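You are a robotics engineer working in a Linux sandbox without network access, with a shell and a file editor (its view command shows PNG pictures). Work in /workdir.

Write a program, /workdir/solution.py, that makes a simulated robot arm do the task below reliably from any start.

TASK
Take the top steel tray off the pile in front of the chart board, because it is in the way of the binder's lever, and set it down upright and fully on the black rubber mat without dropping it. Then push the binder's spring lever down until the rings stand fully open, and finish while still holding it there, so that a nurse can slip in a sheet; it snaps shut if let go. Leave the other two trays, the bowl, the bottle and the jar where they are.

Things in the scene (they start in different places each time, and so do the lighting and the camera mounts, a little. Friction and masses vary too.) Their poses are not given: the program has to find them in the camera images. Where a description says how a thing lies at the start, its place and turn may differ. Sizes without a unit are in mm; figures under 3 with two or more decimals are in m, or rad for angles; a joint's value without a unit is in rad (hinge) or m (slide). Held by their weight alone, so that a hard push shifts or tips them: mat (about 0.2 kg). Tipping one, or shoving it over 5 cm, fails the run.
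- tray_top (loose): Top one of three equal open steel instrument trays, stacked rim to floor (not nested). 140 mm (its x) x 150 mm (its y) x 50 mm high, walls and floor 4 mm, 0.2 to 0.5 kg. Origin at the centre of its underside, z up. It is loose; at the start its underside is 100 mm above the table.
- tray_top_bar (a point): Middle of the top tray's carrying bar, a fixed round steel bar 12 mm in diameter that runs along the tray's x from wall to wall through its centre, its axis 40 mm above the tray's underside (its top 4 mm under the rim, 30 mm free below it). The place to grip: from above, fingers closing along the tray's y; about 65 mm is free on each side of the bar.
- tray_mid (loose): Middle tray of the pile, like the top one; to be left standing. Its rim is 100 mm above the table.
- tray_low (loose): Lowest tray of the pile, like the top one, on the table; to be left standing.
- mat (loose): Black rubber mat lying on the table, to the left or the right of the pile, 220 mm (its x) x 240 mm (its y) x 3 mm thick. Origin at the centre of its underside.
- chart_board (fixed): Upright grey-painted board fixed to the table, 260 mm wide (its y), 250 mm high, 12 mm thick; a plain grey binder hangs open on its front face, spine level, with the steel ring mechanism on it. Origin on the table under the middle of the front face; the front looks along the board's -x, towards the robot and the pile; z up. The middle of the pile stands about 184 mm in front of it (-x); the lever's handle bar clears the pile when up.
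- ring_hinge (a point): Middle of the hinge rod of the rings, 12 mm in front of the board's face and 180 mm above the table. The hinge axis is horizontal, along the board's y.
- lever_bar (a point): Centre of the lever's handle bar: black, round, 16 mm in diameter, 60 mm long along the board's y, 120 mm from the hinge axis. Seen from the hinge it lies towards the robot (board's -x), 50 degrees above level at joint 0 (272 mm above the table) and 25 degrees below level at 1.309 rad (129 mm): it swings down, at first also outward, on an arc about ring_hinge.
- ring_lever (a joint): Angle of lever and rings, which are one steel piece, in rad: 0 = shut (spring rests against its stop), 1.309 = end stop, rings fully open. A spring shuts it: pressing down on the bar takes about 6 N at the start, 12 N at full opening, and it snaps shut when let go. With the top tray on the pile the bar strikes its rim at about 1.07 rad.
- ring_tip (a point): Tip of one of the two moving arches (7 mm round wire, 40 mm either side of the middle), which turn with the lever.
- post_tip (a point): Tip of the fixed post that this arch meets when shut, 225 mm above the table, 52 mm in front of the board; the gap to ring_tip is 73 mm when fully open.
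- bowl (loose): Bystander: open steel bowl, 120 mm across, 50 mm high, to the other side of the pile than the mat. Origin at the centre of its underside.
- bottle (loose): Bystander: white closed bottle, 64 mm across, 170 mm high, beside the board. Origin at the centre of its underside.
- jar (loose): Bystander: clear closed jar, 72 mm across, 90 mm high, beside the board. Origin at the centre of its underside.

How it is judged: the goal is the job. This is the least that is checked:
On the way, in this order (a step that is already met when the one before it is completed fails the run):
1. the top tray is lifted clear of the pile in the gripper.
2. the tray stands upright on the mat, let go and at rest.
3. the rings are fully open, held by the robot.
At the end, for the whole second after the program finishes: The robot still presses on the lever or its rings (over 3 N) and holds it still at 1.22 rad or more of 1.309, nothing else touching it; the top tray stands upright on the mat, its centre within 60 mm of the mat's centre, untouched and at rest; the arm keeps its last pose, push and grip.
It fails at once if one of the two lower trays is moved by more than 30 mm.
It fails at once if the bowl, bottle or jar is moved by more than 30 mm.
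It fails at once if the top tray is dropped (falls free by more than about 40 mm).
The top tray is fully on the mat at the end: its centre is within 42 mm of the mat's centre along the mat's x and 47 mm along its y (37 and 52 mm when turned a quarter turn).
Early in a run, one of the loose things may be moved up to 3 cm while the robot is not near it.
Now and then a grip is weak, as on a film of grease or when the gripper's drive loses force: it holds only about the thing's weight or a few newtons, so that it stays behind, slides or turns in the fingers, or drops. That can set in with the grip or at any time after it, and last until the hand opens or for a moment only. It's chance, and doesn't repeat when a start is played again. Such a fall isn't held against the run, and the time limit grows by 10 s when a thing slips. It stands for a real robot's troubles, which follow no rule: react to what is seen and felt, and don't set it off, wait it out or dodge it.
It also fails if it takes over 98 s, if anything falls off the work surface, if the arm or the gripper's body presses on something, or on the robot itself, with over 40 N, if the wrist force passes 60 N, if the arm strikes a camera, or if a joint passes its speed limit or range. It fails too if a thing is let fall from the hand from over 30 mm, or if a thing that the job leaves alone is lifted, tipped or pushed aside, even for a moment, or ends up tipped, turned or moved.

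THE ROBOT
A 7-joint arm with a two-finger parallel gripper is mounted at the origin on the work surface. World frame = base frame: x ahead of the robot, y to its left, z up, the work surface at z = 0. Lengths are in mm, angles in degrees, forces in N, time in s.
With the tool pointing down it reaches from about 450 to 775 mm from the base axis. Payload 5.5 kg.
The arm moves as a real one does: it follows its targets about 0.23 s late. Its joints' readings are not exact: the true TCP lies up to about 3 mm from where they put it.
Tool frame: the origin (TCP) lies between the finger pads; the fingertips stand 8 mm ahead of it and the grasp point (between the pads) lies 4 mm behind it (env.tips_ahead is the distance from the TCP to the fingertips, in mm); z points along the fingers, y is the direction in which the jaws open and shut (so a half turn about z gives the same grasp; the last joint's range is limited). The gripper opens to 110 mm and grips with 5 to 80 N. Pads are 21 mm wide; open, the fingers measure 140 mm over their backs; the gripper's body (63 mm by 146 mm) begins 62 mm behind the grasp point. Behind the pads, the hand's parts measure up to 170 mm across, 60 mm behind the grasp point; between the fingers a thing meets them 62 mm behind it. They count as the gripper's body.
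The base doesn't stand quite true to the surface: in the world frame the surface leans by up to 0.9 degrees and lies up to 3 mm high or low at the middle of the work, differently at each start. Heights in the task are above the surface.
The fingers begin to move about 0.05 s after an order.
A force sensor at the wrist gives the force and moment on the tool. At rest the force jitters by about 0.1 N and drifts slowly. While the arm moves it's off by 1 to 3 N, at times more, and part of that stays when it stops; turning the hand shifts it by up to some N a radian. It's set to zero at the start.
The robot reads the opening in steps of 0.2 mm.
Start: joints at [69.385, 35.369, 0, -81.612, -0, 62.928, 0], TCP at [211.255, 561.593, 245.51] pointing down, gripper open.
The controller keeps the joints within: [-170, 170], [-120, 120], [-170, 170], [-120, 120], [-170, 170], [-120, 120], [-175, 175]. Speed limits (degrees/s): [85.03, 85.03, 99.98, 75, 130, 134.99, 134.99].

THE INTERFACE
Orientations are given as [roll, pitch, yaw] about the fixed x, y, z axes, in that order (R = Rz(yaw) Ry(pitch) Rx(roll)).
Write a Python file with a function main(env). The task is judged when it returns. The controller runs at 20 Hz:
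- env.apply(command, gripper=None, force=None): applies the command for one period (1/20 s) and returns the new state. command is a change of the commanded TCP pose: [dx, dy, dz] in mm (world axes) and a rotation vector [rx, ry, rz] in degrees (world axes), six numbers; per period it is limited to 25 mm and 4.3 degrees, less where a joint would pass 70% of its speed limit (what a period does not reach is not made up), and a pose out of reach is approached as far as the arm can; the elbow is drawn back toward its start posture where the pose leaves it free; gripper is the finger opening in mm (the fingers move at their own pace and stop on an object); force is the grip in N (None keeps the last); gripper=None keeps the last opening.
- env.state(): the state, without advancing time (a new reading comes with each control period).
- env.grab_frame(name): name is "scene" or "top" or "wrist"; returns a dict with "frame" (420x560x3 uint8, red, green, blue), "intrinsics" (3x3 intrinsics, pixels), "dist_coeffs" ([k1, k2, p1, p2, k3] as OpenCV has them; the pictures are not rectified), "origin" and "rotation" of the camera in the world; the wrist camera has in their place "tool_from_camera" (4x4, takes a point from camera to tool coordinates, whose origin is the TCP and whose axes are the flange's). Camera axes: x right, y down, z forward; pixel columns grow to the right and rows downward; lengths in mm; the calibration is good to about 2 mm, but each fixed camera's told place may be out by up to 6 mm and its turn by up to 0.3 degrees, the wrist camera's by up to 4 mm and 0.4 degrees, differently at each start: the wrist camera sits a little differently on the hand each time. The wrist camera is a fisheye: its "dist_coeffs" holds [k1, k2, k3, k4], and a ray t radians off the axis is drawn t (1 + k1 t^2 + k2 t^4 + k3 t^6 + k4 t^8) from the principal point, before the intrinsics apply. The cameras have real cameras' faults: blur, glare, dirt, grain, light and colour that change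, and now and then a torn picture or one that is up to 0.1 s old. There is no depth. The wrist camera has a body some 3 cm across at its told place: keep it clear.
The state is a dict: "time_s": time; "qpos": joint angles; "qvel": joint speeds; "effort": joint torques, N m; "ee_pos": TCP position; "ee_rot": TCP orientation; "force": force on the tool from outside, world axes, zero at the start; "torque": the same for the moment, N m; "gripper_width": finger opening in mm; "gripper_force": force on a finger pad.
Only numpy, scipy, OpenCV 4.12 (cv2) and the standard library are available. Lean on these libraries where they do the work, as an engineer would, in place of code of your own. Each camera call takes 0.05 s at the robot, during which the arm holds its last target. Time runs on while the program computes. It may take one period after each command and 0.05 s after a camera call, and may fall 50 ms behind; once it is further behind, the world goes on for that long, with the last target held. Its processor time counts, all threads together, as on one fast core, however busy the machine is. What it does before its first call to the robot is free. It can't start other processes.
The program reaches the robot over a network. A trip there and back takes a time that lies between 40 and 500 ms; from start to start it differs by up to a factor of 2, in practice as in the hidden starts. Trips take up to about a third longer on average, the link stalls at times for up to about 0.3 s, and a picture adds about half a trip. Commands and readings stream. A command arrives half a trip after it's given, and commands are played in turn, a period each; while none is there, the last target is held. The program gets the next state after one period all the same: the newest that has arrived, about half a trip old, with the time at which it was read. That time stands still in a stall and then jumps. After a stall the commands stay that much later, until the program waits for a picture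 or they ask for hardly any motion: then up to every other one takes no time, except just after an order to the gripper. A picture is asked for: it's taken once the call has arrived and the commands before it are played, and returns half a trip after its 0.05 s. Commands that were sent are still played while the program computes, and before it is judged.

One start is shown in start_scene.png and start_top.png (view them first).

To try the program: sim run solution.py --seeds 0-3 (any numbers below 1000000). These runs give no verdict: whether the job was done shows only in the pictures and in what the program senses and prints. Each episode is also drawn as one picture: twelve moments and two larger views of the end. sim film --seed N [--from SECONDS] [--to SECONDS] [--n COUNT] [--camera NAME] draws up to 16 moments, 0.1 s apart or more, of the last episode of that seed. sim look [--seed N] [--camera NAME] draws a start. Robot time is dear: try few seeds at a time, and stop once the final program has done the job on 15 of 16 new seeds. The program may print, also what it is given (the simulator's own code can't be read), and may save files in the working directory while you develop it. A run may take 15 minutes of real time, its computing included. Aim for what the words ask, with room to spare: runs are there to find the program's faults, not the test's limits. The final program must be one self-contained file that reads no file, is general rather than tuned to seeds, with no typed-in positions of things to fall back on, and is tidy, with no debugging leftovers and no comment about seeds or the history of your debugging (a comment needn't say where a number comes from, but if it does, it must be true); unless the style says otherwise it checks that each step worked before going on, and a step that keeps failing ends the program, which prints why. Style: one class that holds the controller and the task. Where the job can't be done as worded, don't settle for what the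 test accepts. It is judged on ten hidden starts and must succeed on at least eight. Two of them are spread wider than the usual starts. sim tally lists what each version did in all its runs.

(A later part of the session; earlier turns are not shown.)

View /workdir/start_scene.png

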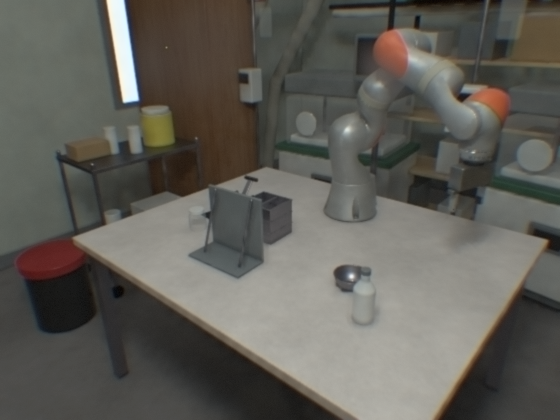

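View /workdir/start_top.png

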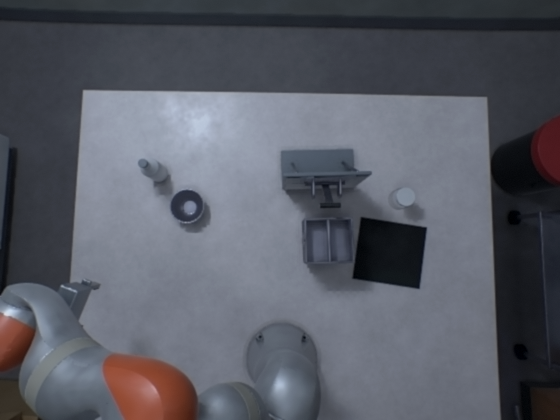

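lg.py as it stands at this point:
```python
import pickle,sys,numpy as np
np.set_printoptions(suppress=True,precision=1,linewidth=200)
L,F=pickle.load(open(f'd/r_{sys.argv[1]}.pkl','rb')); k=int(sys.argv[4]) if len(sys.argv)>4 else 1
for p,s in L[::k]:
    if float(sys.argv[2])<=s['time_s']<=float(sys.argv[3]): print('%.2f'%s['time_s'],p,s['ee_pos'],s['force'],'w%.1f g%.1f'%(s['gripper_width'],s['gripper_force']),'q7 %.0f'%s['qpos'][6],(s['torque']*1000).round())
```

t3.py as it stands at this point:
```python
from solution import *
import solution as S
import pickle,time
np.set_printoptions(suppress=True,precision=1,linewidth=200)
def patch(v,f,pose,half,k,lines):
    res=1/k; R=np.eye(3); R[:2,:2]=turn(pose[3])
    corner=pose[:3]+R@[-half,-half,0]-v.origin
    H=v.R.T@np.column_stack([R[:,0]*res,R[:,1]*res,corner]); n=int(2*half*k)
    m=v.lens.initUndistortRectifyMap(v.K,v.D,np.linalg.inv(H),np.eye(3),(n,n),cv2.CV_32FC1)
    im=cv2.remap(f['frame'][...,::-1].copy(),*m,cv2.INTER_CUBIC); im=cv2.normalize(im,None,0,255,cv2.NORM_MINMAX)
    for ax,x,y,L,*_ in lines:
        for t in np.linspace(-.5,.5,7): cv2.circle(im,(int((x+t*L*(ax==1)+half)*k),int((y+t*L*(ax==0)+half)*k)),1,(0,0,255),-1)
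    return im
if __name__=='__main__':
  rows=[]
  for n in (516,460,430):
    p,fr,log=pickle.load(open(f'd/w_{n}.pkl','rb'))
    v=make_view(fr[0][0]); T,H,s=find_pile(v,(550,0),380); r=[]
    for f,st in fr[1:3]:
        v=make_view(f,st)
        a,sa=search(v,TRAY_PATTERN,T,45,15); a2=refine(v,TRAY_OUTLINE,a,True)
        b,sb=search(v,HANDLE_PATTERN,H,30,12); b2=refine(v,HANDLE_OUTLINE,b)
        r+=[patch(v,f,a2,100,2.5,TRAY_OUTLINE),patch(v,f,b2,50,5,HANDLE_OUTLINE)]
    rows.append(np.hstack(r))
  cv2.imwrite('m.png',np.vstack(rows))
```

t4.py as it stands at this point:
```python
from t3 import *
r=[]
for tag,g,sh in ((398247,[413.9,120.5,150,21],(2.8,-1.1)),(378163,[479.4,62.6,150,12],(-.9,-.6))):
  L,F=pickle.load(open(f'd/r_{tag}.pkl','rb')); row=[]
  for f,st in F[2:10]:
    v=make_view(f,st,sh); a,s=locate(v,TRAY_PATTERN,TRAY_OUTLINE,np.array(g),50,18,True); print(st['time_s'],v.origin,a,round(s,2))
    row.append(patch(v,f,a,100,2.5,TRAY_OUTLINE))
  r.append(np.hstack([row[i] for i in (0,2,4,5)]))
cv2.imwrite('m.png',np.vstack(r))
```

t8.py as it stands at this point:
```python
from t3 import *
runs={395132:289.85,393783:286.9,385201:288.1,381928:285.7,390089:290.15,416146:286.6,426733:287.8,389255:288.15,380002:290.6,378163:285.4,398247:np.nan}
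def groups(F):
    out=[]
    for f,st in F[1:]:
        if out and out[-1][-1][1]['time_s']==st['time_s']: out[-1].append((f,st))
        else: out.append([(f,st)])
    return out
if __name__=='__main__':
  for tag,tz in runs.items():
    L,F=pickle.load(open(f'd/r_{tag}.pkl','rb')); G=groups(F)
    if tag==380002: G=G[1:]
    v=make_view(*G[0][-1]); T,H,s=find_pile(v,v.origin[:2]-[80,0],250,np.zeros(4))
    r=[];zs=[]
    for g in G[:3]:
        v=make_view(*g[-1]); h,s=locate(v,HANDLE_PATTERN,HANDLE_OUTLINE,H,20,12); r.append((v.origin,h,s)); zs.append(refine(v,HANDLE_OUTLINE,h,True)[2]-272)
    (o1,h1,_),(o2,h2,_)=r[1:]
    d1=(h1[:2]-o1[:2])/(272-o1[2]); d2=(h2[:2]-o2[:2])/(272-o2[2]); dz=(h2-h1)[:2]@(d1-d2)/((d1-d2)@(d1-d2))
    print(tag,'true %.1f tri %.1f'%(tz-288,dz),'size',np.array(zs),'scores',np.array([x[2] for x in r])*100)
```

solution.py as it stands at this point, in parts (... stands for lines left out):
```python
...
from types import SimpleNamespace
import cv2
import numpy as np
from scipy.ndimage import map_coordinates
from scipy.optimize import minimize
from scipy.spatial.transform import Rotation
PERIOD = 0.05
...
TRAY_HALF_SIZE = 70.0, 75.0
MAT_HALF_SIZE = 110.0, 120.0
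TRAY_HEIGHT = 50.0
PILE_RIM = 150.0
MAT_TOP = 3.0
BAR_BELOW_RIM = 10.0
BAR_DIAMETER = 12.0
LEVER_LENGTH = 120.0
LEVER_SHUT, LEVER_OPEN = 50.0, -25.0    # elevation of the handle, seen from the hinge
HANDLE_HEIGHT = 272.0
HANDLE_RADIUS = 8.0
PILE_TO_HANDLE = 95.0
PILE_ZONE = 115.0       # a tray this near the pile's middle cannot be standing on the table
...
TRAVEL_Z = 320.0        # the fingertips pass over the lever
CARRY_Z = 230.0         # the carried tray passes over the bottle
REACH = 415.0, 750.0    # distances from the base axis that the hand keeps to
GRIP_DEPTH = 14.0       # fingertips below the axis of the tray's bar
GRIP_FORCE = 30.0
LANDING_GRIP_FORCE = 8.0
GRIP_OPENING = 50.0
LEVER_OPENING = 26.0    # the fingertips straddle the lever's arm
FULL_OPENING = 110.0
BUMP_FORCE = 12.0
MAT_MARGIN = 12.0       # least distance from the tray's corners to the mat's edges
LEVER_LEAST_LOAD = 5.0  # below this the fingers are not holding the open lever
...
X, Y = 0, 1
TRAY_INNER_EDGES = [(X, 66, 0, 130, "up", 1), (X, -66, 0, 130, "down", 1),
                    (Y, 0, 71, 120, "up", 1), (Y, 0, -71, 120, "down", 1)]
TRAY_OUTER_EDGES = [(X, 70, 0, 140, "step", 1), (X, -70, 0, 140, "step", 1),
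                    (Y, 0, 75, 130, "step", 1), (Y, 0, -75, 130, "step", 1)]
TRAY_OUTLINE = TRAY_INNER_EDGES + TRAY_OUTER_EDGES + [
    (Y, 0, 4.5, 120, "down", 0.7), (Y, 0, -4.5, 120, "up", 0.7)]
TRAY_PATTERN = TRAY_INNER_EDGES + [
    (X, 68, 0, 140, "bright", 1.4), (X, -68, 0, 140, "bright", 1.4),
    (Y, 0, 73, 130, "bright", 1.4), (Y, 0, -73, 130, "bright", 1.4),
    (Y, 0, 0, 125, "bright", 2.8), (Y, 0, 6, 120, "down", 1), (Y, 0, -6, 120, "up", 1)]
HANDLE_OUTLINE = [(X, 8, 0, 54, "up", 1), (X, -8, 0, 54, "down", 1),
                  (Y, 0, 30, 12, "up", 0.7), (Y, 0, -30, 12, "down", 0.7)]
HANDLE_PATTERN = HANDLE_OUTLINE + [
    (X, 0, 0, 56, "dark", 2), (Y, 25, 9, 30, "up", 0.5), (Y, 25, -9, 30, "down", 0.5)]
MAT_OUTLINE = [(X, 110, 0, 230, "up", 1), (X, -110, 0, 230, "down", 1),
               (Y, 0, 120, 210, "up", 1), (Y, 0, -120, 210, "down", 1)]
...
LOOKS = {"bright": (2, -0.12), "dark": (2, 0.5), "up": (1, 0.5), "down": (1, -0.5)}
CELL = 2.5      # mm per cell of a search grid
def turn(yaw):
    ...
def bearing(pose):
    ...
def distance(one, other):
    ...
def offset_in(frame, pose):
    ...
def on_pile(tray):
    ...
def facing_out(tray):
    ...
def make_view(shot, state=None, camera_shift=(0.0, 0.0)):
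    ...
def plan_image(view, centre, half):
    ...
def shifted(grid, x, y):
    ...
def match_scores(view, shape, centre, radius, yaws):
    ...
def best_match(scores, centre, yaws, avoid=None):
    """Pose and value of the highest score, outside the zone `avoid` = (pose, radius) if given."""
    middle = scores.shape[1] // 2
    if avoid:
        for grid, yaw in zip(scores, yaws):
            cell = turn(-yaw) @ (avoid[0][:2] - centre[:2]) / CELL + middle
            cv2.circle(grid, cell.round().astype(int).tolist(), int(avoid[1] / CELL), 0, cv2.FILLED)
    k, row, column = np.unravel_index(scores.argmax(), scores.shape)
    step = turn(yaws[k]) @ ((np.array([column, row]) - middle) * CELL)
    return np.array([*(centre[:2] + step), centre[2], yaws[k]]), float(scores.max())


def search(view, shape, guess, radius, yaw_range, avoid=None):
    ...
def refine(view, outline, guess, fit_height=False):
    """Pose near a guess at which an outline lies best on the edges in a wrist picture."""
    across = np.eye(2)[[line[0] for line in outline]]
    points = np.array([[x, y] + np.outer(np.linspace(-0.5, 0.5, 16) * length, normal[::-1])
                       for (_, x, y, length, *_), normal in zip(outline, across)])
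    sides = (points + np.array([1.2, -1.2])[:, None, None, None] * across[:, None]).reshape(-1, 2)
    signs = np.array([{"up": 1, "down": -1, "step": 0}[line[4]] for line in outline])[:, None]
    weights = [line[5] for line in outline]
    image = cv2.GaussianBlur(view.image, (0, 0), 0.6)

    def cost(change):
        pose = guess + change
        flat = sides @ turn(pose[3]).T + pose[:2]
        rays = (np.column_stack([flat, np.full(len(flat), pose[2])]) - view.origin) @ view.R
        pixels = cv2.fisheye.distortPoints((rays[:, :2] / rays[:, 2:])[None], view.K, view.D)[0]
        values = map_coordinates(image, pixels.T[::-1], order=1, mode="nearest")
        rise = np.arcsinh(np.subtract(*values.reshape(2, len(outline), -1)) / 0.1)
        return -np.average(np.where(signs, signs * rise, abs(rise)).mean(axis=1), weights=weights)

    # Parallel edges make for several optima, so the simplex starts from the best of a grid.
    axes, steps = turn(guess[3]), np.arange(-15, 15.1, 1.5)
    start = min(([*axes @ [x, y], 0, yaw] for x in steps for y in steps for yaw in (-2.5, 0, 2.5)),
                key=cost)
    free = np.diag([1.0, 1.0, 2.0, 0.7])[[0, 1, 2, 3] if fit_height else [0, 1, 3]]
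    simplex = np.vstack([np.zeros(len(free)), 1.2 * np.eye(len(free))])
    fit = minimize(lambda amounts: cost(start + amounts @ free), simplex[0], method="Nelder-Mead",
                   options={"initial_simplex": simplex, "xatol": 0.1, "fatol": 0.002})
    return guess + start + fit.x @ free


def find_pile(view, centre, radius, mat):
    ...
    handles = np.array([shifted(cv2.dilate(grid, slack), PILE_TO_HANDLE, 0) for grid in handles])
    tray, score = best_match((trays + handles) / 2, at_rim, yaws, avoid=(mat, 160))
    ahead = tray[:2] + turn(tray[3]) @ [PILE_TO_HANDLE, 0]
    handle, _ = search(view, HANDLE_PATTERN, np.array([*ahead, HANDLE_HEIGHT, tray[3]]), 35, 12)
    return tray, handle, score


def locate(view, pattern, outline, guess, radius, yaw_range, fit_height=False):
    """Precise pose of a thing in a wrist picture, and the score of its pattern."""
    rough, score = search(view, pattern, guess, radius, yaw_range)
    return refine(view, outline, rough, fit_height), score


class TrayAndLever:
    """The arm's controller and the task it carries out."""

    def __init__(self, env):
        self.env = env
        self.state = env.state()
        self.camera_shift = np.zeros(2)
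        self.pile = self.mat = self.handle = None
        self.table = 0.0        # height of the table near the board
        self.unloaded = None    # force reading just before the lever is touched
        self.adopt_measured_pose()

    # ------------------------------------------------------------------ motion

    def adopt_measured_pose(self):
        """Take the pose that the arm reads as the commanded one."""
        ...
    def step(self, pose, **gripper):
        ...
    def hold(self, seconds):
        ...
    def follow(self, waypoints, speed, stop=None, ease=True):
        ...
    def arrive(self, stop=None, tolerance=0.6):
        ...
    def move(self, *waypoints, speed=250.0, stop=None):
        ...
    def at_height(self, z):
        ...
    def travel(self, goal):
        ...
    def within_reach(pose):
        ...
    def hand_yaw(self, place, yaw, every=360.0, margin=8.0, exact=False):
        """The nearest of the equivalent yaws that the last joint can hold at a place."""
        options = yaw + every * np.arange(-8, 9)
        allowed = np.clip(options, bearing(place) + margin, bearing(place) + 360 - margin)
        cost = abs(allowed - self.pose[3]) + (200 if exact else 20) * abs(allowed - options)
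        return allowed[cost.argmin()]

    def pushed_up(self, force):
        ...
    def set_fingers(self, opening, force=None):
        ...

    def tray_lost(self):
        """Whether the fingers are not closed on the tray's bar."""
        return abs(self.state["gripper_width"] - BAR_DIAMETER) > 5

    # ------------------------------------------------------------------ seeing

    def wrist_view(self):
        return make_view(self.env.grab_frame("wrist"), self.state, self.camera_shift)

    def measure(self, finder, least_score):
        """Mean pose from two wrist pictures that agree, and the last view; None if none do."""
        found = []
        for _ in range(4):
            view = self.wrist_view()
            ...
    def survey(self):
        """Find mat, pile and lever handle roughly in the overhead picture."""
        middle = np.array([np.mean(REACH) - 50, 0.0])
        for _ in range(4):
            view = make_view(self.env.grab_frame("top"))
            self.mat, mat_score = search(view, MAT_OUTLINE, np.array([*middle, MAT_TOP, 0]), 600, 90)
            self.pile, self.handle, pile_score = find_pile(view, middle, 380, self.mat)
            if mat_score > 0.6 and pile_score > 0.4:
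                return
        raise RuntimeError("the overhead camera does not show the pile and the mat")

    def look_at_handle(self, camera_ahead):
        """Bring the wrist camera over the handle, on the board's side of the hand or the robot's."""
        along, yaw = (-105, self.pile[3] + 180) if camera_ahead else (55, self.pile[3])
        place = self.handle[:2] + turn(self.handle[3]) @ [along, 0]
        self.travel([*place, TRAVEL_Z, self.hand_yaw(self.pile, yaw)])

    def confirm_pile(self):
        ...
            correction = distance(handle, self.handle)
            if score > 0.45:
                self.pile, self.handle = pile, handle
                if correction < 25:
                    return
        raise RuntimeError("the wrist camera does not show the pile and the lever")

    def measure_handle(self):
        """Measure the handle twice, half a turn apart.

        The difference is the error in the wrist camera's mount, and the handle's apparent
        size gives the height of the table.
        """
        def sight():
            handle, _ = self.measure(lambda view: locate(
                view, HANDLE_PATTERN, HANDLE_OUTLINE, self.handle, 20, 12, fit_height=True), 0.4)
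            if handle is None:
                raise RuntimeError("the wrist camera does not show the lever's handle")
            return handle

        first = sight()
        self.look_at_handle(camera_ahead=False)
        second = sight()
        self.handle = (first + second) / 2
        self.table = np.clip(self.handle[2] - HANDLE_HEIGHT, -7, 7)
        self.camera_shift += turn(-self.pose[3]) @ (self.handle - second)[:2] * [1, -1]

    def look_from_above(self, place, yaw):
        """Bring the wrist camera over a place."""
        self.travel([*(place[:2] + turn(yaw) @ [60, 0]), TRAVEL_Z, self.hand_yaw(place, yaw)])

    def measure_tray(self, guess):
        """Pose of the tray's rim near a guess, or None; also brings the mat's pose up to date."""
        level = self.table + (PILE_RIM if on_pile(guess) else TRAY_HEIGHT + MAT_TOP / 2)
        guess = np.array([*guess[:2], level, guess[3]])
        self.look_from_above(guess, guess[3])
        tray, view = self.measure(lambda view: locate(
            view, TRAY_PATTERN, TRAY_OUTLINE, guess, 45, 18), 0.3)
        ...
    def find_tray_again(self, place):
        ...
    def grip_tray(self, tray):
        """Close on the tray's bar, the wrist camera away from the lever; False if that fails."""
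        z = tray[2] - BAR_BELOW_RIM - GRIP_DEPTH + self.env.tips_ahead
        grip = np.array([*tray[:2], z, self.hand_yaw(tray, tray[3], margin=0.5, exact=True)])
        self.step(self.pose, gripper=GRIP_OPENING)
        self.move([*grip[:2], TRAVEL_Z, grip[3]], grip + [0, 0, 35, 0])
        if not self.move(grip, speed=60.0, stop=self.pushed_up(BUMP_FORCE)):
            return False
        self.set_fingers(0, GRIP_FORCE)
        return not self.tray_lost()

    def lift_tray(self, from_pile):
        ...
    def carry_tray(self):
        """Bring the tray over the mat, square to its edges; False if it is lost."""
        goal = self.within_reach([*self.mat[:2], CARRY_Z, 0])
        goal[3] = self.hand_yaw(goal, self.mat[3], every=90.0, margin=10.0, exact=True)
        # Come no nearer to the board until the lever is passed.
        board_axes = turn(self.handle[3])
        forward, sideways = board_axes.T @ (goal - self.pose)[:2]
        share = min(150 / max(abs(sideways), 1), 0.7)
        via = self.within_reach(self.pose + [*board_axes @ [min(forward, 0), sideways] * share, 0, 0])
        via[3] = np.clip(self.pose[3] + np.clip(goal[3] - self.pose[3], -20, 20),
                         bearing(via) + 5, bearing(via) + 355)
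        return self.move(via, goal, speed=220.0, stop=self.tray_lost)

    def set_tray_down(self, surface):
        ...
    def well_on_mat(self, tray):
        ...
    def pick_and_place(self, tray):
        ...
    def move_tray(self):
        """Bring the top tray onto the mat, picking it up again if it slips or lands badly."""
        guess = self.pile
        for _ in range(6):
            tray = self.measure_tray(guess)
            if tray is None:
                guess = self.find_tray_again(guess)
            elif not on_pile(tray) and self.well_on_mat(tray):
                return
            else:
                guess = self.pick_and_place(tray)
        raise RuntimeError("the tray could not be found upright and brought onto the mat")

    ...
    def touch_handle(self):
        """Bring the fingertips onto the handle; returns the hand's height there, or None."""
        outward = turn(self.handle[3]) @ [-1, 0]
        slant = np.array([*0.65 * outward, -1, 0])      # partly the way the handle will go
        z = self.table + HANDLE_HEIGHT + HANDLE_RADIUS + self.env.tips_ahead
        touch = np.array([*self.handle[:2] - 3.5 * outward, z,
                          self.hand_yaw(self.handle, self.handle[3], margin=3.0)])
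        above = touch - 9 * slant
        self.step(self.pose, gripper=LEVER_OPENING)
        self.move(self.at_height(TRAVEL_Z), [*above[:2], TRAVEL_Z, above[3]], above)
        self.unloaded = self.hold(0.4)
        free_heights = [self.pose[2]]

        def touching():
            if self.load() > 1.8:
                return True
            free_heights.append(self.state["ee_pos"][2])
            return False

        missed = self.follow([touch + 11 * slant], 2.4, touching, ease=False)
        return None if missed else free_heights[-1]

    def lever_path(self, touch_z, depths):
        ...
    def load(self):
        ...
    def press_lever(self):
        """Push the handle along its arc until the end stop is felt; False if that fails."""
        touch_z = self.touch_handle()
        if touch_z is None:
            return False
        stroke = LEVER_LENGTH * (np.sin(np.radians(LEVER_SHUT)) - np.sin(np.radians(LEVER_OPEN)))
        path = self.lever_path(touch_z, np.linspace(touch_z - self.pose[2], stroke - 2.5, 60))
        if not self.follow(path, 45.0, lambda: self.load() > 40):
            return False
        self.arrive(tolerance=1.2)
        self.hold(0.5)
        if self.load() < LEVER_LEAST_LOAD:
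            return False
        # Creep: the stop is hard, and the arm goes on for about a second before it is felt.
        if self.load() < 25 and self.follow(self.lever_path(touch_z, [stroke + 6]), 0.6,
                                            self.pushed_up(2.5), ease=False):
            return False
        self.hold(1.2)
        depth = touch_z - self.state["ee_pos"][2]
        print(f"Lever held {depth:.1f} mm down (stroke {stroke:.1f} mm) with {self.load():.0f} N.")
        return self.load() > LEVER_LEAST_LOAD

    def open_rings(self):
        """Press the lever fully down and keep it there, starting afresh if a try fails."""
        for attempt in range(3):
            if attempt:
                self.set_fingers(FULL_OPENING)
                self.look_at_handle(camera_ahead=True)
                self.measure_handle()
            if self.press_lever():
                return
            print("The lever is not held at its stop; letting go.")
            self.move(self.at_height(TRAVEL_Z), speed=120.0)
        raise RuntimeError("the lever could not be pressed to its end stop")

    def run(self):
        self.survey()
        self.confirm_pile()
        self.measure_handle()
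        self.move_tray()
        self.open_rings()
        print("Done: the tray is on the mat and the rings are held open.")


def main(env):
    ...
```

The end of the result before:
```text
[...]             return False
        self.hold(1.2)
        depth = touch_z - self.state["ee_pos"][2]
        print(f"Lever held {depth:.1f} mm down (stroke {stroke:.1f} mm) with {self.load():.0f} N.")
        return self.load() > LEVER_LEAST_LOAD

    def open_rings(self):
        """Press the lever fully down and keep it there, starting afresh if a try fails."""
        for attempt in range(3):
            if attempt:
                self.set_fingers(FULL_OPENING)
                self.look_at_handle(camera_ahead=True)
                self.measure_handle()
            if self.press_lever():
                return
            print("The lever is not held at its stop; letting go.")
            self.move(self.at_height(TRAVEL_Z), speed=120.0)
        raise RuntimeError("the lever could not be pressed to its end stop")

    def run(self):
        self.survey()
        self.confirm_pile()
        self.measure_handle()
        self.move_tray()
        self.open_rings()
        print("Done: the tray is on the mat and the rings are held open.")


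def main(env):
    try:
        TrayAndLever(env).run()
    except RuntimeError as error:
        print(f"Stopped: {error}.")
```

```bash
cd /workdir; python3 - <<'E'
s=open('solution.py').read()
def rep(a,b):
    global s
    assert a in s,a
    s=s.replace(a,b)
rep("HANDLE_HEIGHT, -7, 7)","HANDLE_HEIGHT, -5, 5)")
rep('''        grip = np.array([*tray[:2], z, self.hand_yaw(tray, tray[3], margin=0.5, exact=True)])
''','''        # A tray at the inner limit of the arm's reach is taken further out along its bar.
        shortfall = REACH[0] - np.hypot(*tray[:2])
        along = np.clip(shortfall / np.cos(np.radians(tray[3] - bearing(tray))), 0, 20)
        grip = np.array([*tray[:2] + turn(tray[3]) @ [along, 0], z,
                         self.hand_yaw(tray, tray[3], margin=0.5, exact=True)])
''')
rep("self.handle[3], margin=3.0)])","self.handle[3], margin=5.0, exact=True)])")
rep('''        """The nearest of the equivalent yaws that the last joint can hold at a place."""
''','''        """The nearest of the equivalent yaws that the last joint can hold at a place.

        Unless `exact`, a few degrees of error are preferred to winding the wrist right round.
        """
''')
rep('''            elif not on_pile(tray) and self.well_on_mat(tray):
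                return
''','''            elif not on_pile(tray) and self.well_on_mat(tray):
                print(f"The tray stands {distance(tray, self.mat):.0f} mm from the mat's centre.")
                return
''')
rep('''            cv2.circle(grid, cell.round().astype(int).tolist(), int(avoid[1] / CELL), 0, cv2.FILLED)''','''            cv2.circle(grid, cell.astype(int).tolist(), int(avoid[1] / CELL), 0, cv2.FILLED)''')
rep('''        middle = np.array([np.mean(REACH) - 50, 0.0])
''','''        middle = np.array([np.mean(REACH) - 50, 0.0, MAT_TOP, 0.0])     # of the area searched
''')
rep("np.array([*middle, MAT_TOP, 0]), 600, 90)","middle, 600, 90)")
rep("find_pile(view, middle, 380","find_pile(view, middle[:2], 380")
rep("Bring the wrist camera over the handle, on the board's side of the hand or the robot's.","Bring the wrist camera over the handle, ahead of the fingers or behind them.")
rep('''        via = self.within_reach(self.pose + [*board_axes @ [min(forward, 0), sideways] * share, 0, 0])
''','''        first_leg = board_axes @ [min(forward, 0), sideways] * share
        via = self.within_reach(self.pose + [*first_leg, 0, 0])
''')
rep('''    def wrist_view(self):
''','''    def wrist_view(self):
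        """A picture from the wrist camera; the arm must be at rest."""
''')
rep('''    def run(self):
''','''    def run(self):
        """The whole task; a step that keeps failing raises RuntimeError."""
''')
rep('''        if self.load() < 25 and self.follow(self.lever_path(touch_z, [stroke + 6]), 0.6,
                                            self.pushed_up(2.5), ease=False):
            return False
''','''        at_stop = self.load() > 25 or not self.follow(
            self.lever_path(touch_z, [stroke + 6]), 0.6, self.pushed_up(2.5), ease=False)
        if not at_stop:
            return False
''')
rep("# Creep: the stop is hard, and the arm goes on for about a second before it is felt.","# Creep: the stop is hard, and up to a second of motion is under way when it is felt.")
open('solution.py','w').write(s)
E
awk 'length>100{print FILENAME": "FNR}' solution.py; python3 -m py_compile solution.py; sim run solution.py --seeds 1000-1007
```

```text
seed 1000: ran (60.35 s, 2.38 s of it while the program computed)
  peaks (forces smoothed over 0.04 s; joint_speed as a share of its limit): {'wrist_N': 19.75, 'joint_speed': 0.56}
  printed:
    The tray stands 5 mm from the mat's centre.
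    Lever held 143.6 mm down (stroke 142.6 mm) with 20 N.
    Done: the tray is on the mat and the rings are held open.
seed 1001: ran (62.13 s, 2.33 s of it while the program computed)
  peaks (forces smoothed over 0.04 s; joint_speed as a share of its limit): {'wrist_N': 21.31, 'joint_speed': 0.59}
  printed:
    The tray stands 7 mm from the mat's centre.
    Lever held 143.3 mm down (stroke 142.6 mm) with 21 N.
    Done: the tray is on the mat and the rings are held open.
seed 1002: ran (61.3 s, 2.35 s of it while the program computed)
  peaks (forces smoothed over 0.04 s; joint_speed as a share of its limit): {'wrist_N': 21.72, 'joint_speed': 0.55}
  printed:
    The tray stands 10 mm from the mat's centre.
    Lever held 143.3 mm down (stroke 142.6 mm) with 21 N.
    Done: the tray is on the mat and the rings are held open.
seed 1003: ran (66.27 s, 2.65 s of it while the program computed)
  peaks (forces smoothed over 0.04 s; joint_speed as a share of its limit): {'wrist_N': 21.98, 'joint_speed': 0.67}
  printed:
    The tray stands 7 mm from the mat's centre.
    Lever held 143.5 mm down (stroke 142.6 mm) with 22 N.
    Done: the tray is on the mat and the rings are held open.
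seed 1004: ran (58.41 s, 2.52 s of it while the program computed)
  peaks (forces smoothed over 0.04 s; joint_speed as a share of its limit): {'wrist_N': 20.18, 'joint_speed': 0.55}
  printed:
    The tray stands 5 mm from the mat's centre.
    Lever held 143.7 mm down (stroke 142.6 mm) with 20 N.
    Done: the tray is on the mat and the rings are held open.
seed 1005: ran (96.96 s, 2.5 s of it while the program computed)
  peaks (forces smoothed over 0.04 s; joint_speed as a share of its limit): {'wrist_N': 17.23, 'joint_speed': 0.6}
  printed:
    The tray stands 5 mm from the mat's centre.
    The lever is not held at its stop; letting go.
    The lever is not held at its stop; letting go.
    The lever is not held at its stop; letting go.
    Stopped: the lever could not be pressed to its end stop.
seed 1006: ran (57.31 s, 2.45 s of it while the program computed)
  peaks (forces smoothed over 0.04 s; joint_speed as a share of its limit): {'wrist_N': 20.62, 'joint_speed': 0.57}
  printed:
    The tray stands 6 mm from the mat's centre.
    Lever held 143.6 mm down (stroke 142.6 mm) with 20 N.
    Done: the tray is on the mat and the rings are held open.
seed 1007: ran (61.4 s, 2.62 s of it while the program computed)
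  peaks (forces smoothed over 0.04 s; joint_speed as a share of its limit): {'wrist_N': 22.12, 'joint_speed': 0.57}
  printed:
    The tray stands 6 mm from the mat's centre.
    Lever held 143.7 mm down (stroke 142.6 mm) with 22 N.
    Done: the tray is on the mat and the rings are held open.
seed 1000 drawn, picture: /workdir/pics/film_28_1000.png
seed 1001 drawn, picture: /workdir/pics/film_28_1001.png
seed 1002 drawn, picture: /workdir/pics/film_28_1002.png
seed 1003 drawn, picture: /workdir/pics/film_28_1003.png
seed 1004 drawn, picture: /workdir/pics/film_28_1004.png
seed 1005 drawn, picture: /workdir/pics/film_28_1005.png
seed 1006 drawn, picture: /workdir/pics/film_28_1006.png
seed 1007 drawn, picture: /workdir/pics/film_28_1007.png
8 run
```

```bash
cd /workdir; cat solution.py tail.py | sed 's/for attempt in range(3)/for attempt in range(1)/' > dev.py; sim run dev.py --seeds 1005 | tee o.txt; python3 lg.py $(awk '/tag/{print $2}' o.txt) 38 70 4
```

View /workdir/pics/film_28_1005.png

```text
seed 1005: ran (50.6 s, 2.77 s of it while the program computed)
  peaks (forces smoothed over 0.04 s; joint_speed as a share of its limit): {'wrist_N': 16.89, 'joint_speed': 0.56}
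  printed:
    0.0 adopt_measured_pose None w110.4 [0. 0. 0.]
    0.0 survey None [473.9  77.6 150.   -9. ] [557.6  46.6 272.   -9. ] [405.4 345.2   3.   -6. ] [0. 0.]
    5.6 confirm_pile None [484.6  81.  150.   -9. ] [536.9  39.2 272.  -12. ] [405.4 345.2   3.   -6. ] [0. 0.]
    10.9 measure_handle None [484.6  81.  150.   -9. ] [548.8  46.1 266.   -7.1] [405.4 345.2   3.   -6. ] [-13.7  10.1]
    13.4 measure_tray [459.6  76.9 145.  -10.4] [415.2 369.9  -2.   -7.3]
    19.3 grip_tray True w11.2 [ 0.2 -0.6  0.6]
    21.2 lift_tray True w11.2 [ 0.3 -0.2 -3.3]
    23.8 carry_tray True w11.2 [-0.  -0.4 -3.4]
    29.5 set_tray_down None w11.6 [-0.9 -0.2 -1.8]
    33.3 measure_tray [412.8 361.5  46.5  -7.6] [410.  365.5  -2.   -7.3]
    The tray stands 5 mm from the mat's centre.
    41.4 touch_handle 285.677263179262 w26.0 [ 0.9 -0.3  1.8]
    46.3 press_lever False w26.0 [ 0.  -0.2 -0.1]
    The lever is not held at its stop; letting go.
    Stopped: the lever could not be pressed to its end stop.
    tag 411245
seed 1005 drawn, picture: /workdir/pics/film_29_1005.png
1 run
38.08 [557.4  45.  291.  352.9] [558.   44.9 292. ] [ 0.1 -0.3  0.1] w26.0 g0.0 q7 -169 [ 21. -10.  -7.]
38.30 [557.1  45.  290.6 352.9] [557.8  45.  291.6] [-0.1 -0.3  0.1] w26.0 g0.0 q7 -169 [20. -5. -6.]
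38.49 [556.9  45.  290.2 352.9] [557.6  45.  291.3] [ 0.1 -0.1  0.1] w26.0 g0.0 q7 -169 [15. -8.  2.]
38.70 [556.6  45.1 289.8 352.9] [557.3  45.  290.9] [ 0.1 -0.3  0. ] w26.0 g0.0 q7 -169 [17.  3. -3.]
38.87 [556.4  45.1 289.4 352.9] [557.   45.  290.5] [-0.1 -0.3  0.1] w26.0 g0.0 q7 -169 [ 8. -3. -1.]
39.09 [556.1  45.1 289.  352.9] [556.8  45.1 290.1] [ 0.1 -0.4 -0. ] w26.0 g0.0 q7 -169 [25. -2.  1.]
39.30 [555.8  45.2 288.6 352.9] [556.5  45.1 289.7] [ 0.3 -0.6 -0.2] w26.0 g0.0 q7 -169 [ 30.   4. -12.]
39.49 [555.6  45.2 288.2 352.9] [556.3  45.1 289.3] [ 0.3 -0.4 -0.1] w26.0 g0.0 q7 -169 [18. -5. -3.]
39.70 [555.3  45.2 287.8 352.9] [556.   45.2 288.8] [ 0.2 -0.4  0.1] w26.0 g0.0 q7 -169 [17.  7.  7.]
39.89 [555.1  45.3 287.4 352.9] [555.7  45.2 288.5] [ 0.5 -0.3 -0.2] w26.0 g0.0 q7 -169 [26.  9.  6.]
40.09 [554.8  45.3 287.  352.9] [555.5  45.2 288.1] [ 0.3 -0.4  0.2] w26.0 g0.0 q7 -169 [18.  1. -8.]
40.30 [554.5  45.3 286.6 352.9] [555.2  45.3 287.7] [ 0.  -0.3 -0. ] w26.0 g0.0 q7 -169 [21.  0. -1.]
40.49 [554.3  45.4 286.2 352.9] [554.9  45.3 287.2] [ 0.2 -0.2  0.1] w26.0 g0.0 q7 -169 [13.  1. -3.]
40.68 [554.   45.4 285.8 352.9] [554.7  45.4 286.9] [-0.  -0.3  0.2] w26.0 g0.0 q7 -169 [10. -4. -6.]
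40.90 [553.8  45.4 285.4 352.9] [554.4  45.4 286.4] [ 0.1 -0.2  0.1] w26.0 g0.0 q7 -169 [ 6. -5.  1.]
41.09 [553.5  45.5 285.  352.9] [554.2  45.4 286. ] [ 0.2 -0.3  0.1] w26.0 g0.0 q7 -169 [13. -8. -0.]
41.28 [553.2  45.5 284.6 352.9] [553.9  45.4 285.7] [ 0.4 -0.2  0.6] w26.0 g0.2 q7 -169 [ -2. -69.  -1.]
41.50 [552.8  45.6 284.3 352.9] [553.8  45.4 285.4] [ 1.4 -0.6  4.5] w26.0 g2.1 q7 -169 [ -93. -313.    6.]
41.70 [549.3  46.  281.6 352.9] [553.6  45.4 285.1] [ 0.7 -0.5  7.5] w26.0 g3.5 q7 -169 [-109. -177.   -3.]
41.90 [542.9  46.8 276.  352.9] [553.3  45.5 284.8] [ 0.5 -0.3  7.9] w26.0 g3.7 q7 -169 [ -80. -130.  -12.]
42.09 [536.5  47.6 269.8 352.9] [551.6  45.8 283.5] [1.4 0.7 7.5] w26.0 g3.2 q7 -168 [ 105. -314.    4.]
42.30 [530.6  48.3 263.1 352.9] [546.8  46.5 279.4] [2.6 1.9 5.6] w26.0 g2.3 q7 -168 [ 378. -596.   56.]
42.50 [525.1  49.  256.1 352.9] [540.7  47.2 273.7] [2.3 0.6 6.6] w26.0 g2.2 q7 -168 [  80. -460.   43.]
42.69 [520.   49.6 248.7 352.9] [534.8  47.9 267.7] [ 1.2 -0.3  6. ] w26.0 g2.3 q7 -168 [  -1. -258.   23.]
42.90 [515.5  50.2 241.  352.9] [528.5  48.6 260.4] [ 0.2 -0.4  0.7] w26.0 g0.0 q7 -168 [ 3. -0.  0.]
43.10 [511.7  50.6 233.  352.9] [523.2  49.2 253.2] [ 0.3 -0.7  0. ] w26.0 g0.0 q7 -168 [25. -7. -7.]
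43.30 [509.2  50.9 224.4 352.9] [518.4  49.8 245.7] [ 0.3 -0.4  0.1] w26.0 g0.0 q7 -168 [25. -5. -9.]
43.50 [507.5  51.2 215.6 352.9] [514.1  50.4 237.9] [-0.6 -0.7  0. ] w26.0 g0.0 q7 -167 [19. -8. -6.]
43.68 [506.3  51.3 206.7 352.9] [511.1  50.7 230.3] [-0.1 -0.6 -0. ] w26.0 g0.0 q7 -167 [10.  1. -3.]
43.90 [505.8  51.4 197.8 352.9] [508.7  51.1 220.9] [ 0.3 -0.6 -0.3] w26.0 g0.0 q7 -167 [17. -2. -4.]
44.09 [506.   51.3 188.9 352.9] [507.2  51.2 212.5] [-0.3 -0.1 -0.2] w26.0 g0.0 q7 -167 [27. -5. -8.]
44.29 [506.9  51.2 179.9 352.9] [506.3  51.3 203.6] [-0.3 -0.1 -0.1] w26.0 g0.0 q7 -167 [16.  2. -2.]
44.49 [508.4  51.  171.1 352.9] [506.   51.3 194.7] [ 0.5 -0.1  0.2] w26.0 g0.0 q7 -167 [12. -4. -1.]
44.69 [510.4  50.8 162.4 352.9] [506.4  51.3 185.7] [ 0.  -0.8  0.7] w26.0 g0.0 q7 -167 [27. -2. -2.]
44.90 [513.   50.5 153.9 352.9] [507.3  51.2 178. ] [-0.2 -0.4  0.1] w26.0 g0.0 q7 -167 [24. -9. -8.]
45.10 [515.5  50.2 147.3 352.9] [508.5  51.1 171.2] [ 0.  -0.4  0.2] w26.0 g0.0 q7 -167 [  9. -13.  -4.]
45.30 [516.2  50.1 145.6 352.9] [510.4  50.8 163. ] [ 0.3 -0.6 -0. ] w26.0 g0.0 q7 -167 [ 16.  -5. -10.]
45.49 [516.3  50.1 145.5 352.9] [512.8  50.5 155. ] [ 0.5  0.  -0.5] w26.0 g0.0 q7 -167 [ 21. -15. -12.]
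45.69 [516.3  50.1 145.5 352.9] [515.   50.2 148.8] [-0.  -0.7 -0.2] w26.0 g0.0 q7 -167 [ 17. -10.  -1.]
45.89 [516.3  50.1 145.5 352.9] [515.9  50.1 146.3] [-0.1 -0.2 -0. ] w26.0 g0.0 q7 -167 [ 14. -21. -14.]
46.09 [516.3  50.1 145.5 352.9] [516.2  50.1 145.7] [ 0.  -0.3 -0. ] w26.0 g0.0 q7 -167 [ 17. -14.  -4.]
46.30 [516.3  50.1 145.5 352.9] [516.2  50.1 145.6] [-0.1 -0.1 -0.2] w26.0 g0.0 q7 -167 [ 13. -10. -12.]
46.49 [516.3  50.1 146.7 352.9] [516.3  50.1 145.6] [-0.1 -0.2 -0.1] w26.0 g0.0 q7 -167 [ 14. -16.  -2.]
46.70 [516.3  50.1 158.3 352.9] [516.3  50.1 145.6] [-0.1 -0.3 -0. ] w26.0 g0.0 q7 -167 [16. -9. -5.]
46.88 [516.3  50.1 180.4 352.9] [516.2  50.1 146. ] [-0.2 -0.3 -0.3] w26.0 g0.0 q7 -167 [21. -8. -9.]
47.09 [516.3  50.1 203.7 352.9] [516.2  50.  152. ] [ 0.3 -0.5 -1.3] w26.0 g0.0 q7 -167 [17. -6. -4.]
47.29 [516.3  50.1 227.  352.9] [516.3  50.1 168.3] [-1.  -1.2 -0.9] w26.0 g0.0 q7 -167 [28. -5. -5.]
47.50 [516.3  50.1 250.2 352.9] [516.4  50.1 190.9] [ 1.1 -0.5 -0. ] w26.0 g0.0 q7 -167 [21. -4. -0.]
47.70 [516.3  50.1 273.5 352.9] [516.5  50.1 213.8] [-0.5  0.2 -0.5] w26.0 g0.0 q7 -167 [19. -4.  1.]
47.89 [516.3  50.1 296.7 352.9] [516.5  50.1 236. ] [-0.8 -0.  -0.8] w26.0 g0.0 q7 -167 [27.  7. -6.]
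48.09 [516.3  50.1 314.9 352.9] [516.5  50.1 258.8] [-0.2 -0.8 -0.3] w26.0 g0.0 q7 -167 [ 16. -10.  -6.]
48.30 [516.3  50.1 319.9 352.9] [516.5  50.1 282.6] [-0.   0.   0.4] w26.0 g0.0 q7 -167 [28. -3. -5.]
48.48 [516.3  50.1 320.  352.9] [516.5  50.1 301.3] [0.2 0.3 0.4] w26.0 g0.0 q7 -167 [25. -6. -5.]
48.69 [516.3  50.1 320.  352.9] [516.4  50.1 315.3] [-0.7 -0.1  1. ] w26.0 g0.0 q7 -167 [ 24. -10.  -4.]
48.89 [516.3  50.1 320.  352.9] [516.3  50.1 319.1] [ 0.1 -0.1  0.1] w26.0 g0.0 q7 -167 [27. -9. -6.]
```

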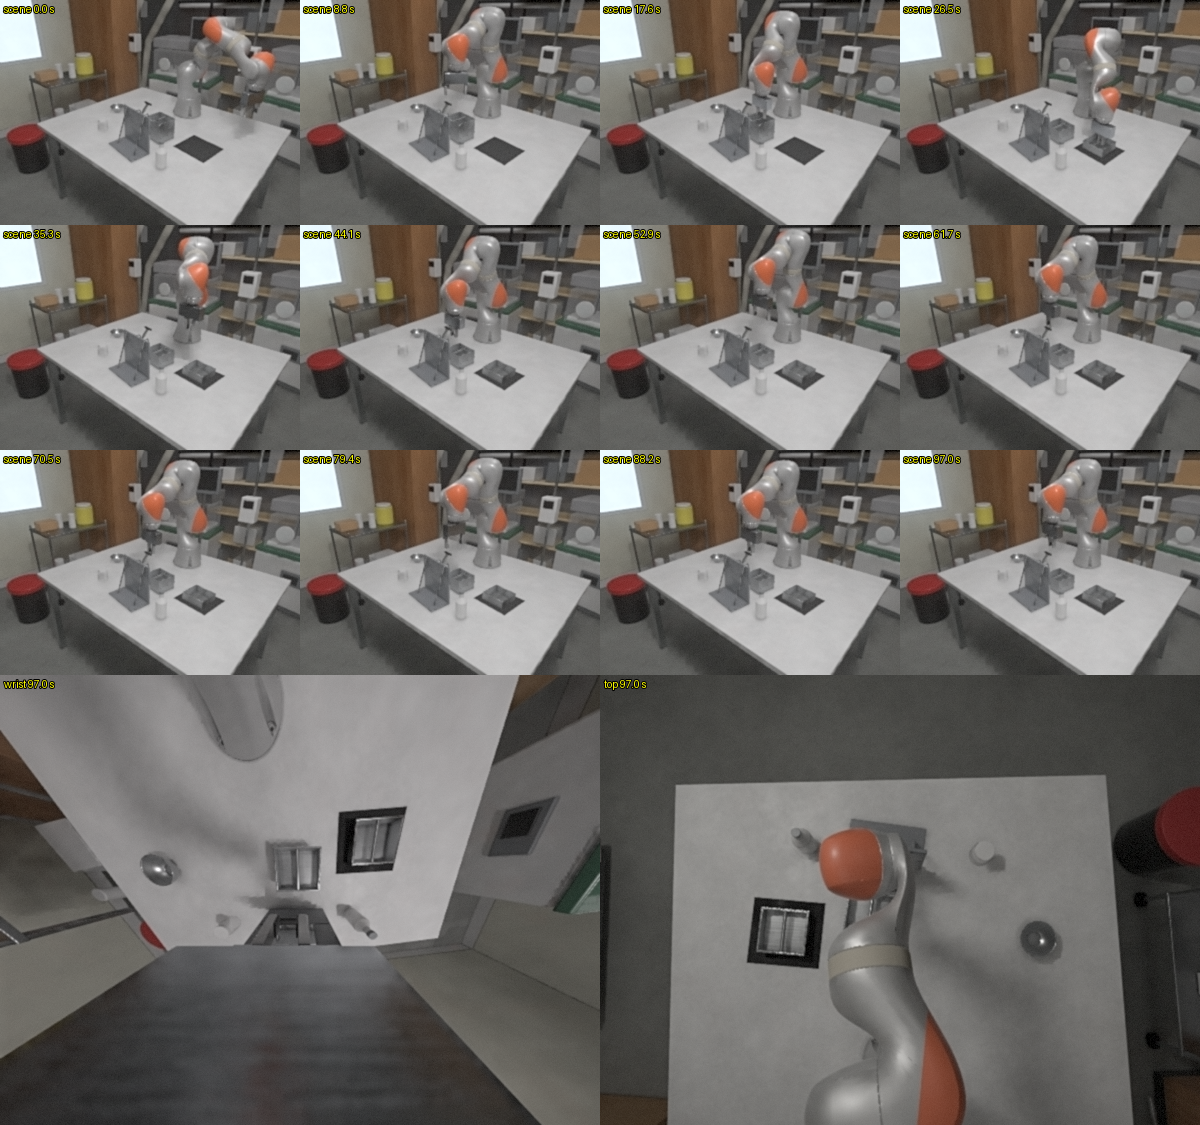

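```bash
cd /workdir; cat > t4.py <<'E'
from t3 import *
L,F=pickle.load(open('d/r_411245.pkl','rb')); row=[]
for f,st in [F[i] for i in (1,2,4,6)]:
    v=make_view(f,st); a,s=locate(v,HANDLE_PATTERN,HANDLE_OUTLINE,np.array([536.9,39.2,272,-12]),20,12,True); print(st['time_s'],v.origin,a,round(s,2),search(v,HANDLE_PATTERN,np.array([562,51,272,-8]),5,3))
    row.append(patch(v,f,a,80,3,HANDLE_OUTLINE))
cv2.imwrite('m.png',np.hstack(row))
E
python3 t4.py
```

View /workdir/m.png

```text
5.575 [531.1  32.1 449.6] [532.3  40.6 277.6  -5.5] 0.79 (array([564.5,  50.5, 272. , -11. ]), 0.7426326274871826)
5.575 [531.1  32.1 449.6] [534.   37.9 256.2  -3.3] 0.8 (array([566.6,  47.8, 272. ,  -8. ]), 0.7562296986579895)
10.95 [513.3  59.9 449.6] [563.9  53.9 273.4 -11. ] 0.92 (array([560. ,  53.9, 272. , -11. ]), 0.8931962847709656)
13.4083 [466.9 102.8 449.5] [564.8  50.9 270.7 -11. ] 0.87 (array([559.5,  51.5, 272. , -11. ]), 0.8688520789146423)
```

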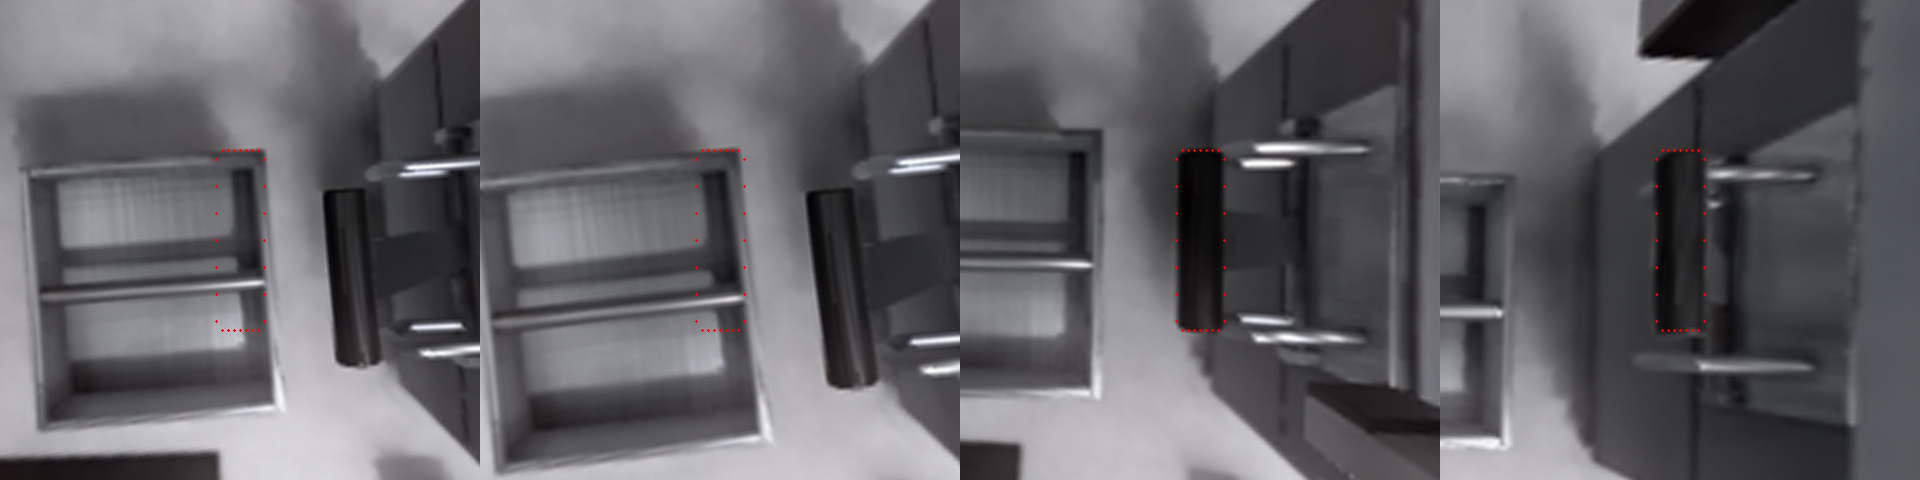

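```bash
cd /workdir; python3 - <<'E'
s=open('solution.py').read()
def rep(a,b):
    global s
    assert a in s,a
    s=s.replace(a,b)
rep("lies best on the edges in a wrist picture.","lies best on a wrist picture, and its contrast.")
rep("return guess + start + fit.x @ free","return guess + start + fit.x @ free, -fit.fun")
rep('''    """Pose and value of the highest score, outside the zone `avoid` = (pose, radius) if given."""''','''    """Pose and value of the highest score, after erasing the zone `avoid` = (pose, radius)."""''')
a=s.index('def locate('); b=s.index('class TrayAndLever')
s=s[:a]+'''def locate(view, pattern, outline, guess, radius, yaw_range, fit_height=False):
    """Precise pose of a thing in a wrist picture, and the score of its pattern.

    Shadows can match a pattern well, so the best few matches compete on their outlines.
    """
    yaws = guess[3] + np.arange(-yaw_range, yaw_range + 1, 3.0)
    scores = match_scores(view, pattern, guess, radius, yaws)
    fits, taken = [], None
    for _ in range(3):
        rough, score = best_match(scores, guess, yaws, avoid=taken)
        fits.append((*refine(view, outline, rough, fit_height), score))
        taken = rough, 18
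    pose = max(fits, key=lambda fit: fit[1])[0]
    return pose, max(score for other, _, score in fits if distance(other, pose) < 5)


'''+s[b:]
a=s.index('    def measure_handle('); b=s.index('    def look_from_above')
s=s[:a]+'''    def measure_handle(self):
        """Measure the handle from here and from half a turn on, until two sightings agree.

        Their difference is the error in the wrist camera's mount, and the handle's apparent
        size gives the height of the table.
        """
        self.camera_shift = np.zeros(2)
        previous = None
        for count in range(5):
            if count:
                self.look_at_handle(camera_ahead=count % 2 == 0)
            guess = np.array([*self.handle[:2], HANDLE_HEIGHT, self.handle[3]])
            sighting, _ = self.measure(lambda view: locate(
                view, HANDLE_PATTERN, HANDLE_OUTLINE, guess, 45, 12, fit_height=True), 0.4)
            if sighting is not None:
                self.handle = sighting
                if previous is not None and np.all(abs(sighting - previous) < [12, 12, 10, 5]):
                    break
            previous = sighting
        else:
            raise RuntimeError("the wrist camera does not show the lever's handle clearly")
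        self.handle = (previous + sighting) / 2
        self.table = np.clip(self.handle[2] - HANDLE_HEIGHT, -5, 5)
        self.camera_shift = turn(-self.pose[3]) @ (self.handle - sighting)[:2] * [1, -1]

'''+s[b:]
open('solution.py','w').write(s)
E
cat > t10.py <<'E'
from t8 import *
import glob
_r=S.refine; C=[]
def rf(*a):
    r=_r(*a); C.append(r); return r
S.refine=rf
def ru(p): 
    b=max(c for q,c in C); o=max([c for q,c in C if distance(q,p)>5]+[0]); C.clear(); return '%.2f/%.2f'%(b,o)
for g in sorted(glob.glob('d/r_*.pkl')):
    L,F=pickle.load(open(g,'rb')); G=groups(F)
    if '380002' in g: G=G[1:]
    v=make_view(*G[0][-1]); T,H,s=find_pile(v,v.origin[:2]-[80,0],250,np.zeros(4)); out=[]; hs=[]; t=time.time()
    for gg in G[:2]:
        h,s=locate(make_view(*gg[-1]),HANDLE_PATTERN,HANDLE_OUTLINE,H,45,12,True); hs.append(h); out+=['%.2f'%s,ru(h)]
    T[2]=np.mean(hs,0)[2]-122
    a,s=locate(make_view(*G[2][-1]),TRAY_PATTERN,TRAY_OUTLINE,T,45,18); out+=['| tray',a,'%.2f'%s,ru(a)]
    M,_=search(make_view(F[0][0]),MAT_OUTLINE,np.array([532,0,3,0.]),600,90)
    for gg in (G[2],G[-1]):
        m,s=locate(make_view(*gg[-1]),MAT_OUTLINE,MAT_OUTLINE,M,60,15); out+=['| mat',m[:2],'%.2f'%s,ru(m)]
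    print(g[4:10],hs[0]-hs[1],*out)
E
python3 t10.py
```

```text
372264 [ 5.4 -0.2  4.5 -0.5] 0.84 2.04/1.69 0.95 2.51/1.50 | tray [477.  -68.9 156.5  20. ] 0.81 1.10/0.63 | mat [ 379.6 -365.6] 1.00 1.94/0.00 | mat [ 383.8 -365.8] 1.00 2.20/1.16
378163 [-2.5  0.6  2.7 -0.2] 0.77 1.96/1.44 0.70 1.51/1.29 | tray [481.4  63.8 149.1  10.5] 0.70 1.14/0.58 | mat [ 465.8 -241.2] 1.00 1.38/0.00 | mat [ 468.5 -247.1] 1.00 1.63/0.91
380002 [ 3.5 -6.2  0.9  0.2] 0.82 2.35/1.08 0.90 2.59/1.65 | tray [476.2 111.1 153.7 -13.4] 0.76 0.92/0.46 | mat [ 359.1 -450. ] 0.99 1.00/0.00 | mat [ 362.4 -466.5] 1.00 1.56/0.91
381928 [ 2.  -0.2  4.7 -0.3] 0.81 2.02/1.70 0.86 2.00/1.60 | tray [474.2 -93.4 149.3  22.9] 0.83 1.07/0.59 | mat [335.  283.7] 1.00 1.51/0.00 | mat [327.3 287.2] 1.00 1.82/0.00
385201 [-4.7 -2.8  0.6  0.4] 0.92 2.41/1.13 0.91 2.44/1.16 | tray [493.7  90.8 150.8  -8.8] 0.82 1.22/0.00 | mat [ 531.6 -291.9] 1.00 1.17/0.00 | mat [ 537.  -302.5] 1.00 1.63/0.91
389255 [-0.3  0.3  1.6  0.3] 0.92 2.62/1.13 0.91 2.53/1.13 | tray [422.5 -59.8 148.6 -14.4] 0.79 1.15/0.00 | mat [ 331.9 -407.5] 1.00 1.68/0.00 | mat [ 336.8 -412.9] 1.00 1.96/1.02
390084 [ 5.1 -0.4 -0.  -0.5] 0.85 1.93/1.46 0.87 2.09/1.40 | tray [430.  -46.8 152.5  21.9] 0.74 0.92/0.43 | mat [ 383.6 -343.7] 1.00 1.35/0.00 | mat [ 388.2 -349.4] 1.00 1.26/0.67
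390089 [ 2.7 -2.  -0.5  0.4] 0.92 2.62/1.27 0.94 2.56/1.26 | tray [498.  -32.7 149.5 -11.1] 0.53 0.91/0.64 | mat [ 399.1 -325.7] 1.00 1.70/0.00 | mat [ 401.1 -331.4] 1.00 1.96/1.10
393783 [-2.7  4.3  2.1 -0.2] 0.92 2.67/1.33 0.89 2.59/1.08 | tray [473.2 -68.6 150.1   8.7] 0.73 1.04/0.50 | mat [ 556.4 -337.2] 1.00 1.80/0.00 | mat [ 556.9 -338.3] 1.00 1.98/1.02
395132 [-3.3 -2.9  1.5  0.9] 0.92 2.25/1.26 0.90 2.23/1.16 | tray [517.  -24.2 152.5 -13. ] 0.84 0.88/0.48 | mat [414.2 372.3] 1.00 1.44/0.00 | mat [410.3 369.4] 1.00 1.82/0.97
398247 [ 4.1  4.3  2.3 -0.2] 0.76 2.26/0.00 0.69 1.95/0.64 | tray [409.8 116.2 149.4  21.4] 0.40 0.50/0.18 | mat [423.5 452.4] 0.95 1.28/0.00 | mat [420.7 451.3] 1.00 1.43/0.73
411245 [ 6.9 -4.6  1.3  0.2] 0.76 2.23/1.26 0.90 2.34/1.39 | tray [476.4  85.7 152.   -9.9] 0.78 0.94/0.74 | mat [430.8 375.4] 1.00 1.64/0.00 | mat [425.  373.9] 1.00 1.83/0.99
416146 [-0.2  0.7  2.5  1.1] 0.93 2.48/1.28 0.93 2.51/1.34 | tray [525.1 170.9 149.4  -6.8] 0.76 1.01/0.53 | mat [ 484.9 -293.8] 1.00 1.37/0.00 | mat [ 490.4 -304.2] 1.00 2.01/1.05
426733 [ 1.3 -3.8  1.1  0.4] 0.83 2.53/1.70 0.89 2.67/1.57 | tray [578.3  71.7 151.5 -41. ] 0.85 1.10/0.00 | mat [ 368.8 -251.9] 1.00 1.78/0.00 | mat [ 370.4 -260.3] 1.00 2.22/1.24
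```

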